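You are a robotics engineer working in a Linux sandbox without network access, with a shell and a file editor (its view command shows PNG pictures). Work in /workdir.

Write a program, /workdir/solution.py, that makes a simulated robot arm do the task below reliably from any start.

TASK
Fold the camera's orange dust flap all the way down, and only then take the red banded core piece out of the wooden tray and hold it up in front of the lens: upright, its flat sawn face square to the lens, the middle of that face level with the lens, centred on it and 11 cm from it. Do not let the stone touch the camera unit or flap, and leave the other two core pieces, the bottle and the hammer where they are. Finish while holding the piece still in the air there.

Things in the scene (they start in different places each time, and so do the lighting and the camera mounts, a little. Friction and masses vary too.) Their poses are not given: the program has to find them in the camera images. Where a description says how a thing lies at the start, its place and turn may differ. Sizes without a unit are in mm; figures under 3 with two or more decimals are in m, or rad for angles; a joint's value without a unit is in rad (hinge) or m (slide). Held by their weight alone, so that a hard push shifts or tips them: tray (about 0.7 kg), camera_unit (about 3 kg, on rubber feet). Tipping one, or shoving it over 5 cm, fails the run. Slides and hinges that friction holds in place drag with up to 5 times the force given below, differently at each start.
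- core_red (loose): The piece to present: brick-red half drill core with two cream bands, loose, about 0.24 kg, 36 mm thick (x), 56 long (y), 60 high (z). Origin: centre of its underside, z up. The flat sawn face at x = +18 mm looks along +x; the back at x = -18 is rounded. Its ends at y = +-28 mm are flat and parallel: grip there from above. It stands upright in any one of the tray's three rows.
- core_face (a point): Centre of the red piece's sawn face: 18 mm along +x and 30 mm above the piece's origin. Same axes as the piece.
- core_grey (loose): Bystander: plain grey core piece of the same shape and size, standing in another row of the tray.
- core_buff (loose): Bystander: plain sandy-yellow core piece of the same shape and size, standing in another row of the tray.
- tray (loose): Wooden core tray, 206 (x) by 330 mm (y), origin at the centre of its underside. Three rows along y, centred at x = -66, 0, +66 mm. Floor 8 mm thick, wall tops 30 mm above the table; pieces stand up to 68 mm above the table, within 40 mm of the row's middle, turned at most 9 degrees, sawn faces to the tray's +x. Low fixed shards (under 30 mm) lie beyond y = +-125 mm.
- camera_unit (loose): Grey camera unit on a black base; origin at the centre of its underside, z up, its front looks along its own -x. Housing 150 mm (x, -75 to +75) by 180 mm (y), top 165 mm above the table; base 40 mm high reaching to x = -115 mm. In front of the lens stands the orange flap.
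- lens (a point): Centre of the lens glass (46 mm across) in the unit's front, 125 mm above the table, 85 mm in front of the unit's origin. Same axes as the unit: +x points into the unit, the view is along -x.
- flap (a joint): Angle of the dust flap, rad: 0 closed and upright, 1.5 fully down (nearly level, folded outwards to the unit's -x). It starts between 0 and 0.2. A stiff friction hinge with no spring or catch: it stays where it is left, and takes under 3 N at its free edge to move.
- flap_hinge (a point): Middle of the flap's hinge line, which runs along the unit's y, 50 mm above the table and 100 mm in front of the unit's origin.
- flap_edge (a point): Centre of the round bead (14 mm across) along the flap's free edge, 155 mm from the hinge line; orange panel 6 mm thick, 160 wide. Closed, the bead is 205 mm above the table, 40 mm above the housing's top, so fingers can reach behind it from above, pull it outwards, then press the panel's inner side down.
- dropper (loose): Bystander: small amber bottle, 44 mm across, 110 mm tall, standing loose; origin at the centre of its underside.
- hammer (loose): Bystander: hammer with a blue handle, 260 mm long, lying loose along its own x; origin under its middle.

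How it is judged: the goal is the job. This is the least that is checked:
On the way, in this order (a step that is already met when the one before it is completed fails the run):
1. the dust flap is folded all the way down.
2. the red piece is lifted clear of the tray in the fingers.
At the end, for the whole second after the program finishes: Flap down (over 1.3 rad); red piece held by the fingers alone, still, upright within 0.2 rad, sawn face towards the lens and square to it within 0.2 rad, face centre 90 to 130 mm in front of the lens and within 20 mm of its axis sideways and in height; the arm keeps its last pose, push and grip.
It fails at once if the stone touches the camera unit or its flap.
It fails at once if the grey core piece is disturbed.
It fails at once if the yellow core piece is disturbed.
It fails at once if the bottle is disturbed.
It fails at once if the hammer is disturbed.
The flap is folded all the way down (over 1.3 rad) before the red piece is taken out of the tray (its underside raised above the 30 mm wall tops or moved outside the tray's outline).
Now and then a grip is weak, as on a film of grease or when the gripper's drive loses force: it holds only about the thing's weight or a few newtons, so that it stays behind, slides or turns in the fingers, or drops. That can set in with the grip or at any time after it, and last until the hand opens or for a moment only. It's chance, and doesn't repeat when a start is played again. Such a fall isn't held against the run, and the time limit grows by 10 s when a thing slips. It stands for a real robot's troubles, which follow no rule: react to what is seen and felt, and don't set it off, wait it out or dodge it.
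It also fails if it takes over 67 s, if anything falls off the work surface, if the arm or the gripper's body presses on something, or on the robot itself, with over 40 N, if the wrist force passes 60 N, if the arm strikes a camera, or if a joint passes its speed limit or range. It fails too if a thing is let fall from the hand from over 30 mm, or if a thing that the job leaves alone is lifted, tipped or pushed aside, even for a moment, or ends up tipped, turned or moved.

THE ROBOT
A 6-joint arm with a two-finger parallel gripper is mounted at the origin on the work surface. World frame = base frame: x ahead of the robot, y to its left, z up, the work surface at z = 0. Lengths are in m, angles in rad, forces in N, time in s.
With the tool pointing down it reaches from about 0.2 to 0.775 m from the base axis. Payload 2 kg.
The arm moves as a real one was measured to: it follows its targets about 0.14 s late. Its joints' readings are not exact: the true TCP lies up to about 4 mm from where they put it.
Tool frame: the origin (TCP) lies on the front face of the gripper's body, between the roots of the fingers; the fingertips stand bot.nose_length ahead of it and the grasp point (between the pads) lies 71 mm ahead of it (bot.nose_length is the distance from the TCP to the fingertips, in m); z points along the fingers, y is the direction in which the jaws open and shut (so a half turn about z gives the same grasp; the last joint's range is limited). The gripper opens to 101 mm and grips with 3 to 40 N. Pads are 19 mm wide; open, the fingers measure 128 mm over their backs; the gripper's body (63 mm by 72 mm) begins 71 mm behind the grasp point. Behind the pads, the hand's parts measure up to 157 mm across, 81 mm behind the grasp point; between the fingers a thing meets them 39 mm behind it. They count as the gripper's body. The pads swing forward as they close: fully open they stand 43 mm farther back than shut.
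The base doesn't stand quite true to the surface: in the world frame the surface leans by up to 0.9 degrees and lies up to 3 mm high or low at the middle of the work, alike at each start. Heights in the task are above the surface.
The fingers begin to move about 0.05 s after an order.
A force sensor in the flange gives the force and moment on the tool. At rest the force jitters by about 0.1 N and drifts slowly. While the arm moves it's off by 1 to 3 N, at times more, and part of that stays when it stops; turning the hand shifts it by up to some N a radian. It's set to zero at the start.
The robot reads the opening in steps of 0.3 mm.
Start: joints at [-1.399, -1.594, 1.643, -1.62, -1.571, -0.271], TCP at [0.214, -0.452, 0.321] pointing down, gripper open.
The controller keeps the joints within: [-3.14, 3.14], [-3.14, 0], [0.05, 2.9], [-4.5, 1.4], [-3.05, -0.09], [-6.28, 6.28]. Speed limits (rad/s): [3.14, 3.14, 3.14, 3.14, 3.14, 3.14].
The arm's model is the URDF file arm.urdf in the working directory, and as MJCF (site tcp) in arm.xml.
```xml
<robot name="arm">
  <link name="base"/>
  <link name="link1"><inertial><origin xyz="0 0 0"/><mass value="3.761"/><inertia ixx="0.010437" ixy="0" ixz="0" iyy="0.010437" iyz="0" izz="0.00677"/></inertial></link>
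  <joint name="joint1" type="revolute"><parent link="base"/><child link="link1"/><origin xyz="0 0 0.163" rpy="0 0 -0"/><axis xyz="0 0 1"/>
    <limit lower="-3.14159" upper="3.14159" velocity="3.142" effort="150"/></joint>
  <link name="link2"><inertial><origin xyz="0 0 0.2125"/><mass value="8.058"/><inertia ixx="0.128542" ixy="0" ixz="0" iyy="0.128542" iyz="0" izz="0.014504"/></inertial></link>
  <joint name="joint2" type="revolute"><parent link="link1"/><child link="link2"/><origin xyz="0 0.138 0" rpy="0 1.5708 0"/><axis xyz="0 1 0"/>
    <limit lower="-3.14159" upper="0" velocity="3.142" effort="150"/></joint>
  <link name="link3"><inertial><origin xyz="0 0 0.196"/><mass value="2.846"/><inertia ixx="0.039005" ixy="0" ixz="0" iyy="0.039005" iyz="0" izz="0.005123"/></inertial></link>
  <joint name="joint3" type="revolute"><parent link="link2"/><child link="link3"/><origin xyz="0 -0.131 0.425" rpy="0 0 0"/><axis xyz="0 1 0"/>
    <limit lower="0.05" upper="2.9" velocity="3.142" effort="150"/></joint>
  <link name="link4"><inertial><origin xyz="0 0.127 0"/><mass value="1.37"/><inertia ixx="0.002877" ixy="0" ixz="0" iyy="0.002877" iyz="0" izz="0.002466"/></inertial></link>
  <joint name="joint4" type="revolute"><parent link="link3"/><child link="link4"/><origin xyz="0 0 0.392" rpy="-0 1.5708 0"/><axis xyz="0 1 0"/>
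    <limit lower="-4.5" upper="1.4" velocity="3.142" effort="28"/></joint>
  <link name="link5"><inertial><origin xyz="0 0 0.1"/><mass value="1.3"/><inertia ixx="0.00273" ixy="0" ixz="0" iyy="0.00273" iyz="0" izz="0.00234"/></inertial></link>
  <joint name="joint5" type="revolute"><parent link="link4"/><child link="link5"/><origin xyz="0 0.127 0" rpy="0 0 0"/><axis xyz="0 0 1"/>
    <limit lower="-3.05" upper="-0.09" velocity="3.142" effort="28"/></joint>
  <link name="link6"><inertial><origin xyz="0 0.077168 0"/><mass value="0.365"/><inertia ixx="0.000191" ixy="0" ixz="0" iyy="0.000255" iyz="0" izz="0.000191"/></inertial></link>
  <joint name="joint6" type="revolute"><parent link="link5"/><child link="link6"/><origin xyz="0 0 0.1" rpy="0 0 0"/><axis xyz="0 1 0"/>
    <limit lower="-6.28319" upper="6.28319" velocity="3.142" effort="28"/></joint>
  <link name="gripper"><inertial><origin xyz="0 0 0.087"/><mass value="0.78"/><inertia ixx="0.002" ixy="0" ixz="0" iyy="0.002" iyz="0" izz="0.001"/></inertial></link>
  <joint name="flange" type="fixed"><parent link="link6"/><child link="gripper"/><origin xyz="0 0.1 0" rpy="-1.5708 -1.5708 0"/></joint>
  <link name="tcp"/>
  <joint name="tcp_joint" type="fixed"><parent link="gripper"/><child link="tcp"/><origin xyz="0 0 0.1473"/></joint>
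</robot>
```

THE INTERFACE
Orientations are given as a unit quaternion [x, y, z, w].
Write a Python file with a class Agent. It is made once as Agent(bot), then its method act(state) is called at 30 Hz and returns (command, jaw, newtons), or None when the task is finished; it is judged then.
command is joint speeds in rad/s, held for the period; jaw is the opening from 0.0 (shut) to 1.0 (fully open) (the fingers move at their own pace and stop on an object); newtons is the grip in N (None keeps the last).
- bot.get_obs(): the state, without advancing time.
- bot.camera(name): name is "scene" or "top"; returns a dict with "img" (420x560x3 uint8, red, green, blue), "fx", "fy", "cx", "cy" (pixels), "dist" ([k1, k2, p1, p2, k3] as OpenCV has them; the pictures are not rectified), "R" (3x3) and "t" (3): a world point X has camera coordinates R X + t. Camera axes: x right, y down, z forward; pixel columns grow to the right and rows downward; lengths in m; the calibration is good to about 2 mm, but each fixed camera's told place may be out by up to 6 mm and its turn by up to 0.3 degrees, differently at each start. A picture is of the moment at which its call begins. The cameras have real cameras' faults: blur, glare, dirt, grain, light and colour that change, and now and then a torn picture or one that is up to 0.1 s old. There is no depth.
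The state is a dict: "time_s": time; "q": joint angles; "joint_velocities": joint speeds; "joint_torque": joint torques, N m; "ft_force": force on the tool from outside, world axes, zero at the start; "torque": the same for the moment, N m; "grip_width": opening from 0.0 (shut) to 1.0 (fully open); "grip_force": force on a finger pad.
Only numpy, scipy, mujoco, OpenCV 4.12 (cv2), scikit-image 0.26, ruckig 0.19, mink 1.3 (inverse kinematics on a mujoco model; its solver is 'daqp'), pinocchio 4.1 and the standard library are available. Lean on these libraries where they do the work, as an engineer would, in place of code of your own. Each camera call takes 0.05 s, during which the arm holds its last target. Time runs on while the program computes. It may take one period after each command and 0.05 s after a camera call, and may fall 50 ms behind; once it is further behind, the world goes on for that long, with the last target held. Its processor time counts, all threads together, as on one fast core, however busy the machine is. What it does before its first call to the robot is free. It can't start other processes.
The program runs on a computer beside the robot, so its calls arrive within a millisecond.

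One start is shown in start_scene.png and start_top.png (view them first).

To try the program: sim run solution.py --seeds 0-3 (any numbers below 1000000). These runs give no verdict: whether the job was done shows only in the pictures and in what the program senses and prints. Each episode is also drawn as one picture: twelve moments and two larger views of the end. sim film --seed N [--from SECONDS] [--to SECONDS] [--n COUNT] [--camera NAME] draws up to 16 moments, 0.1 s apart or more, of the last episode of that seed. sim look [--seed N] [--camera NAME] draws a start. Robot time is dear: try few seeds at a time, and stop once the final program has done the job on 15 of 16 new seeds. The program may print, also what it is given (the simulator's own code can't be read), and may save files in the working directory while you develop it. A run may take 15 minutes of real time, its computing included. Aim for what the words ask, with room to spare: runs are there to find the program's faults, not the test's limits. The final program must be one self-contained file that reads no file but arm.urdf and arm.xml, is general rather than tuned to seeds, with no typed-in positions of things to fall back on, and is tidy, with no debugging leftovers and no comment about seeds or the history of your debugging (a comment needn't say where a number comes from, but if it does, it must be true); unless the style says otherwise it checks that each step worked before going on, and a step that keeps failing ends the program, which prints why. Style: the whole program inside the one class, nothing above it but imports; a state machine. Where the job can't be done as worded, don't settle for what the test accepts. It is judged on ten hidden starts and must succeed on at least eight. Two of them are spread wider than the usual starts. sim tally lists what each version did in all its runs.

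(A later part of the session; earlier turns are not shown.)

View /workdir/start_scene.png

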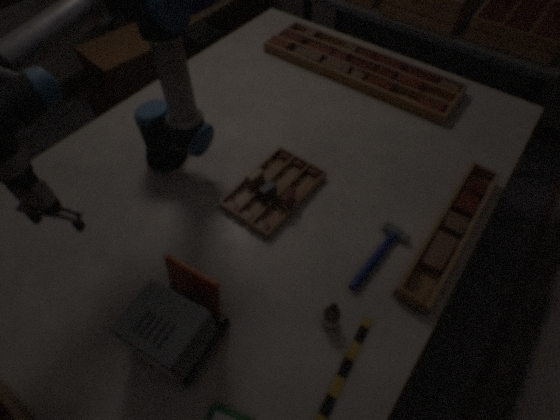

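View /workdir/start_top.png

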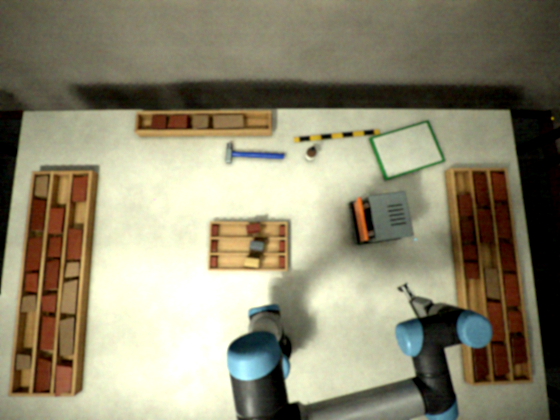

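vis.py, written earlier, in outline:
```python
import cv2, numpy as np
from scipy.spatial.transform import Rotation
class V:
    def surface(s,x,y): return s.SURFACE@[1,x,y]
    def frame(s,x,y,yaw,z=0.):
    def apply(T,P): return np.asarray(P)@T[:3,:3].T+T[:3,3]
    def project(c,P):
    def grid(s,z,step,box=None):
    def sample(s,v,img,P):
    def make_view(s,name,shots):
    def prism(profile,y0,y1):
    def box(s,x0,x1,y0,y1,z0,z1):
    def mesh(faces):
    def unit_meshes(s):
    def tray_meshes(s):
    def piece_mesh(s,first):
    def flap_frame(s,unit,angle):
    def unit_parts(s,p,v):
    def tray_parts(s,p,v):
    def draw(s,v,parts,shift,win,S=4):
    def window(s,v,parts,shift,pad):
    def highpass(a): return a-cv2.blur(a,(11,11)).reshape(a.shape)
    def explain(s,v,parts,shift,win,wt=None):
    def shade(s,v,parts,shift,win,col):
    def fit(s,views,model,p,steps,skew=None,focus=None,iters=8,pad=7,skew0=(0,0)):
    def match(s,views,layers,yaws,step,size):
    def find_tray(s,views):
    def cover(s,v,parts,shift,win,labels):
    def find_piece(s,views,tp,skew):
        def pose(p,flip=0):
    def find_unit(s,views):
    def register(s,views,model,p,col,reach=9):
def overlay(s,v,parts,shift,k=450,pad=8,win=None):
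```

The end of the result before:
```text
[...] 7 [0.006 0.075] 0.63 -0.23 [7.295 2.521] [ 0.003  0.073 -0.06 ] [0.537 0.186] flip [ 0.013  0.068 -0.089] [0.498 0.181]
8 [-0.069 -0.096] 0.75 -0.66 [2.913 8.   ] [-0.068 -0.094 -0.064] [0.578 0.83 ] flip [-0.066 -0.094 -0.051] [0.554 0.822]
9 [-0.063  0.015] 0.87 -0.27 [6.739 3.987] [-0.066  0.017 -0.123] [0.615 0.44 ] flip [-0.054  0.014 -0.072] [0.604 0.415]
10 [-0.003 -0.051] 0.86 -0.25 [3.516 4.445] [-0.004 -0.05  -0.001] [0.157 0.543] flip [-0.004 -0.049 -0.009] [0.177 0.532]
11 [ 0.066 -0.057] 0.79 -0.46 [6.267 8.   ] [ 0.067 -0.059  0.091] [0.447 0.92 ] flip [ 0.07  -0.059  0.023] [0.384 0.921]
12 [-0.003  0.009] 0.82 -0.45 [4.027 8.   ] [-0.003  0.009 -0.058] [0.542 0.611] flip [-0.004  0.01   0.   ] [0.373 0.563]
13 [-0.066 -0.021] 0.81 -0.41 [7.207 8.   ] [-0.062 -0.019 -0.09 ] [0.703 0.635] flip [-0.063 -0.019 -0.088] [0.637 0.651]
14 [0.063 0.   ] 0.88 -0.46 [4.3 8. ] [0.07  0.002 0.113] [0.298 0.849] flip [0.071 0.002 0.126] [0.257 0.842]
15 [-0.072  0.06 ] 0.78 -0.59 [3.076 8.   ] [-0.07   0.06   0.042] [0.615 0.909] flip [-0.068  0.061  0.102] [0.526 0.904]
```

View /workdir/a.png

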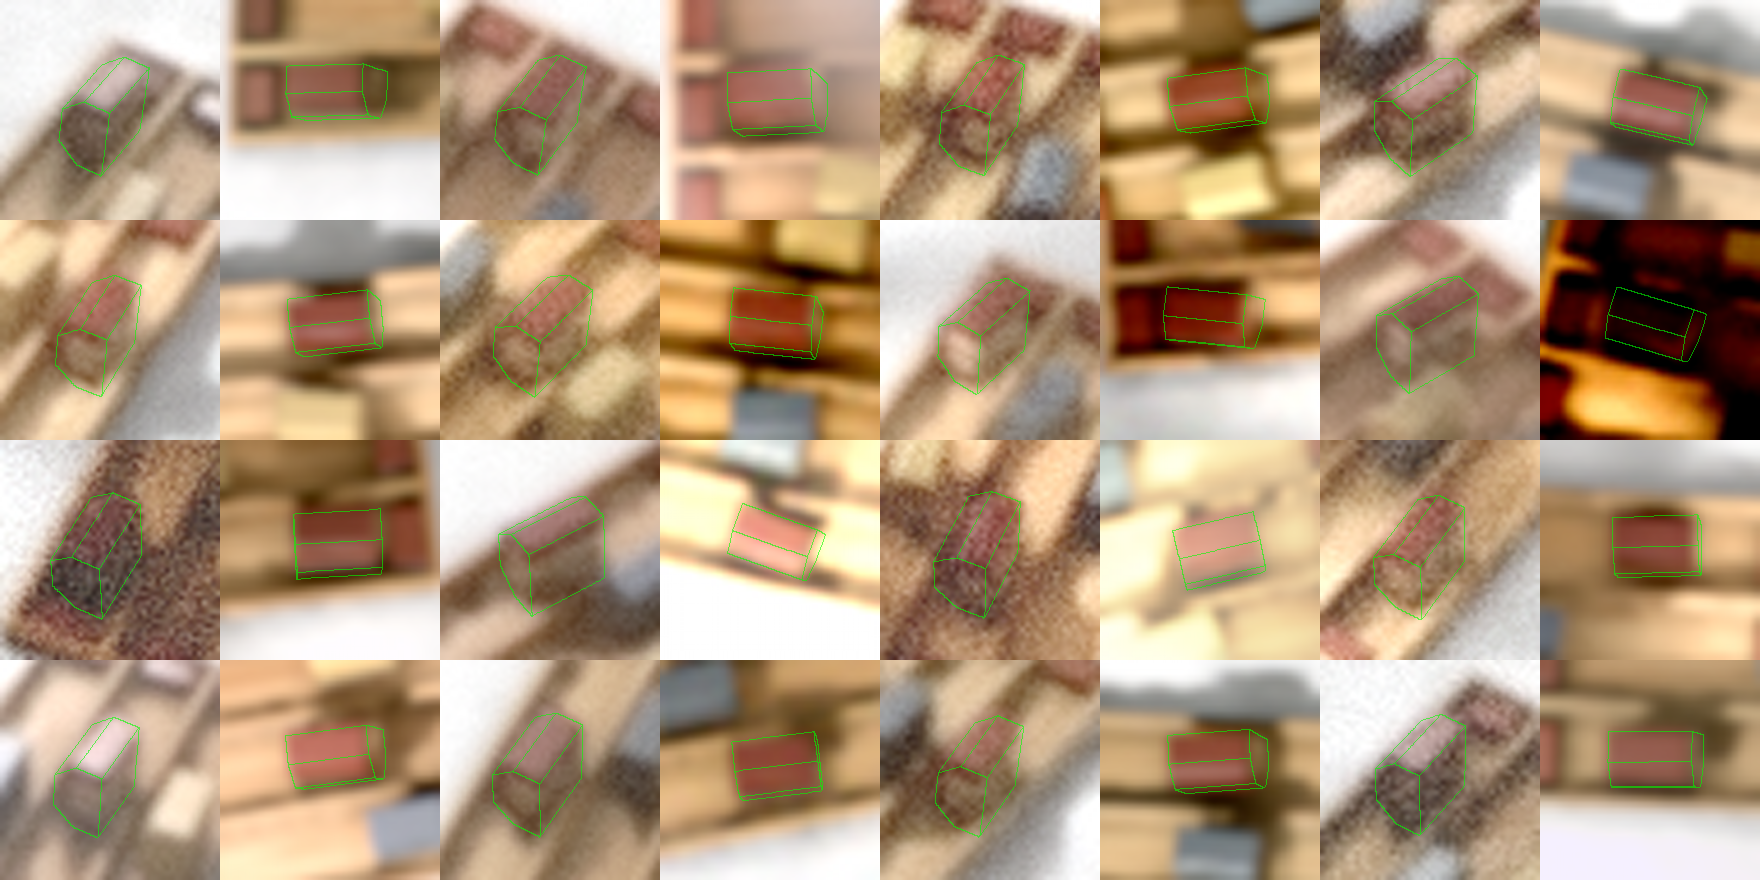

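```bash
cd /workdir; cat > t2.txt <<'E'
class Agent(B):
    def main(s):
        np.set_printoptions(precision=4,suppress=True)
        home=s.tcp(s.cfg)
        vs=s.look();u=s.find_unit(vs);s.name='p%03d'%(u[1][0]*1000);print(s.name,u);pics=[s.shots]
        s.jaw=0;U=s.frame(*u[1][:3]);a0=u[1][3];yield
        r=.135;arc=lambda a:[-.1-r*np.sin(a)+.003*np.cos(a)+.0095,0,.05+r*np.cos(a)+.003*np.sin(a)]
        x=-.1-.155*np.sin(a0)+.032
        yield from s.move(s.hand(U,[x,0,.24]));s.tag='down'
        yield from s.move(s.hand(U,[x,0,.185]),.15);s.tag='hook'
        yield from s.move(s.hand(U,arc(a0+.1)),.04);s.tag='arc'
        yield from s.follow(lambda u:s.hand(U,arc(a0+.1+u*(1.42-a0-.1))),r*(1.32-a0),.08,.3);s.tag='press'
        yield from s.wait(.1)
        f0=s.st['ft_force'].copy();print(f0)
        print((yield from s.move(s.hand(U,arc(1.58)),.006,stop=lambda:(s.st['ft_force']-f0)[2]>5)),s.apply(np.linalg.inv(U),s.tip()));s.tag='up'
        yield from s.move(s.hand(U,[-.215,0,.24]));s.jaw=.85
        yield from s.move(home);yield from s.wait(.3)
        vs=s.look();pics.append(s.shots);print(s.fit(vs,s.unit_parts,np.r_[u[1][:3],1.45],[.002,.002,.02,.02],skew0=u[2]))
        t=s.find_tray(vs);P=s.find_piece(vs,t[1],t[2]);yield
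        s.tag='go';yield from s.move(s.hand(P,[.002,0,.23]),.5)
        s.tag='desc';yield from s.move(s.hand(P,[.002,0,.018]),.2);yield from s.wait(.3)
        s.tag='grip';s.jaw=0;s.N=40;yield from s.wait(1.2)
        s.tag='lift';yield from s.move(s.hand(P,[.002,0,.018+.12]),.2);yield from s.wait(.3)
        G=np.linalg.inv(P)@s.hand(P,[.002,0,.018])
        def at(z): M=np.eye(4);M[:3,3]=-.085-.11-.018,0,z;return U@M@G
        s.tag='carry';yield from s.move(at(.13));yield from s.move(at(.095),.1);s.tag='hold';yield from s.wait(.5)
        s.look();pics.append(dict(s.shots,P=s.tcp(s.meas)@np.linalg.inv(G)));print(s.st);yield
        if CLOSE:
          s.tag='close'
          yield from s.move(at(.3))
          for yaw in(-.7,-2.2,-3.2):
            yield from s.move(s.frame(.63,-.3,yaw,.42)@G);yield from s.wait(.5);s.look();pics.append(dict(s.shots,P=s.tcp(s.meas)@np.linalg.inv(G)));yield
        pickle.dump(pics,open(f'pics_{s.name}.pkl','wb'))
E
(cat base.py; echo CLOSE=1; cat t2.txt) > pro.py; sim run pro.py --seeds 12,9
```

```text
seed 12: ran (32.56 s, 0.59 s of it while the program computed)
  peaks (forces smoothed over 0.04 s; joint_speed as a share of its limit): {'wrist_N': 10.77, 'joint_speed': 0.91}
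  printed:
    p435 (0.592460423707962, array([ 0.4352, -0.265 , -1.7534,  0.0753]), array([-0.0023,  0.0027]), array([0.6341, 0.8811]), 2)
    [-0.3259  0.4322  0.952 ]
    True [-0.2246  0.0001  0.0624]
    (array([ 0.4359, -0.2664, -1.7506,  1.5133]), array([-0.002 ,  0.0015]), array([0.6042, 0.6844]), 5)
    {'time_s': 21.7917, 'q': array([-0.3963, -1.5918,  1.959 , -1.9421, -1.5805,  1.3571]), 'joint_velocities': array([-0.0023, -0.0013, -0.0021,  0.0009, -0.0001,  0.0012]), 'joint_torque': array([  0.2972, -21.7163, -22.5369,  -2.7014,   0.0358,  -0.0003]), 'ft_force': array([-0.4103,  1.2493, -2.4429]), 'torque': array([-0.0731, -0.0126,  0.0344]), 'grip_force': 41.52454623335416, 'grip_width': 0.5539285714285714}
seed 9: ran (31.42 s, 0.68 s of it while the program computed)
  peaks (forces smoothed over 0.04 s; joint_speed as a share of its limit): {'wrist_N': 15.71, 'joint_speed': 0.94}
  printed:
    p521 (0.6771116852760315, array([ 0.5218, -0.3802, -1.4188,  0.1434]), array([ 0.0051, -0.0008]), array([0.5895, 0.7426]), 1)
    [-2.0377 -7.4026  3.8387]
    True [-0.2239 -0.      0.0622]
    (array([ 0.5228, -0.3808, -1.4114,  1.4825]), array([ 0.0054, -0.0007]), array([0.6054, 0.5251]), 2)
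    {'time_s': 20.825, 'q': array([-0.5905, -1.4934,  1.8543, -1.9378, -1.5794,  0.8282]), 'joint_velocities': array([ 0.0005, -0.0002,  0.0015, -0.0024,  0.0013, -0.0002]), 'joint_torque': array([  0.333 , -26.0148, -22.2536,  -2.6339,   0.0087,  -0.005 ]), 'ft_force': array([-0.8737, -1.5472, -2.3297]), 'torque': array([0.0188, 0.0011, 0.0067]), 'grip_force': 41.738702058792114, 'grip_width': 0.5480357142857143}
seed 9 drawn, picture: /workdir/pics/film_36_9.png
seed 12 drawn, picture: /workdir/pics/film_36_12.png
2 run
```

View /workdir/pics/film_36_9.png

```bash
cd /workdir; python -c "import matplotlib" ; cat > plot.py <<'E'
import pickle,sys,numpy as np,cv2
def plot(f,t0=0,t1=99,W=1700):
    L=[l for l in pickle.load(open(f,'rb')) if t0<=l['time_s']<=t1];t=np.array([l['time_s'] for l in L]);rows=[]
    for nm,Y in(('F',[l['ft_force'] for l in L]),('M',[l['torque'] for l in L]),('gripN',[[l['grip_force']] for l in L]),('width',[[l['grip_width']*101] for l in L]),('z',[[l['tcp'][2,3]-.0862] for l in L])):
        Y=np.array(Y);im=np.full((170,W,3),255,np.uint8);lo,hi=Y.min(),Y.max()+1e-6
        X=((t-t[0])/(t[-1]-t[0])*(W-70)+60).astype(int)
        for i in range(1,len(L)):
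            if L[i]['tag']!=L[i-1]['tag']:cv2.line(im,(X[i],0),(X[i],170),(200,200,200));cv2.putText(im,'%s %.1f'%(L[i]['tag'],t[i]) if nm=='z' else '',(X[i],20+(i%5)*25),0,.4,(0,0,0))
        cv2.line(im,(60,int(160+lo/(hi-lo)*150)),(W,int(160+lo/(hi-lo)*150)),(200,200,200))
        for k,c in zip(range(Y.shape[1]),((0,0,255),(0,160,0),(255,0,0))):cv2.polylines(im,[np.c_[X,160-(Y[:,k]-lo)/(hi-lo)*150].astype(np.int32)],False,c)
        for tx,y in(('%.2f'%hi,15),(nm,85),('%.2f'%lo,165)):cv2.putText(im,tx,(2,y),0,.45,(0,0,0))
        rows.append(im)
    return np.vstack(rows)
if __name__=='__main__': cv2.imwrite('a.png',np.vstack([plot(*[a if i==0 else float(a) for i,a in enumerate(f.split(','))]) for f in sys.argv[1:]]))
E
python plot.py log_p521.pkl,0,23 log_p435.pkl,0,23
python - <<'E'
from vis import *; import pickle
s=V();ims=[]
for n in('p521','p435'):
    pics=pickle.load(open(f'pics_{n}.pkl','rb'))
    for c in('scene','top'):
      for p in pics[2:]:
        v=s.make_view(c,p[c]);ims.append(overlay(s,v,[(s.piece_mesh(1),p['P'])],0,400,16))
sheet(ims,'b.png')
E
```

View /workdir/a.png

View /workdir/b.png

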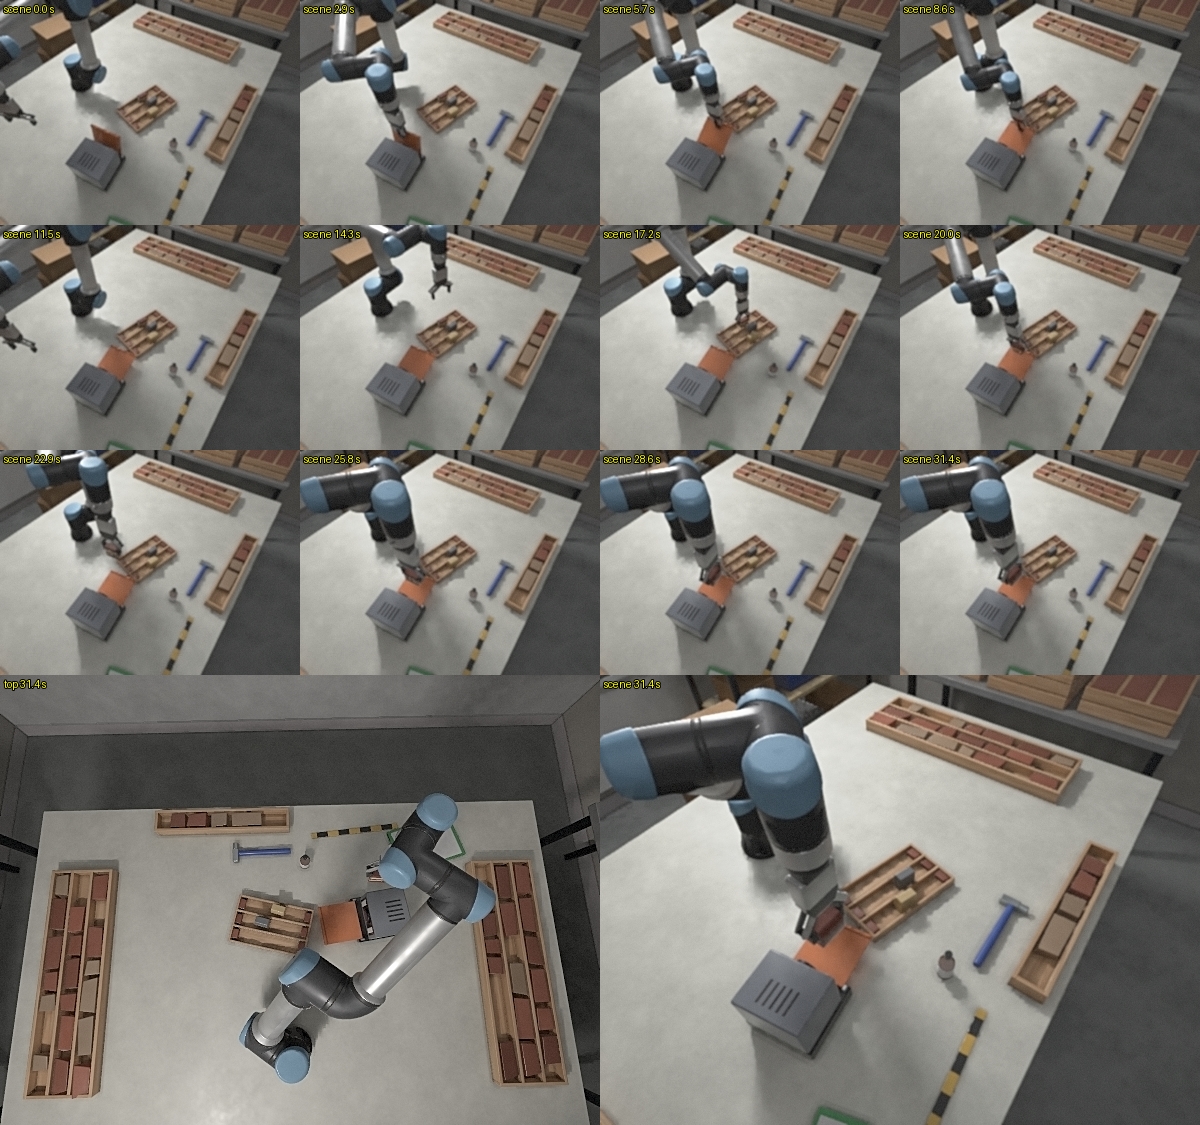

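```text
Traceback (most recent call last):
  File "<string>", line 1, in <module>
    import matplotlib
ModuleNotFoundError: No module named 'matplotlib'
```

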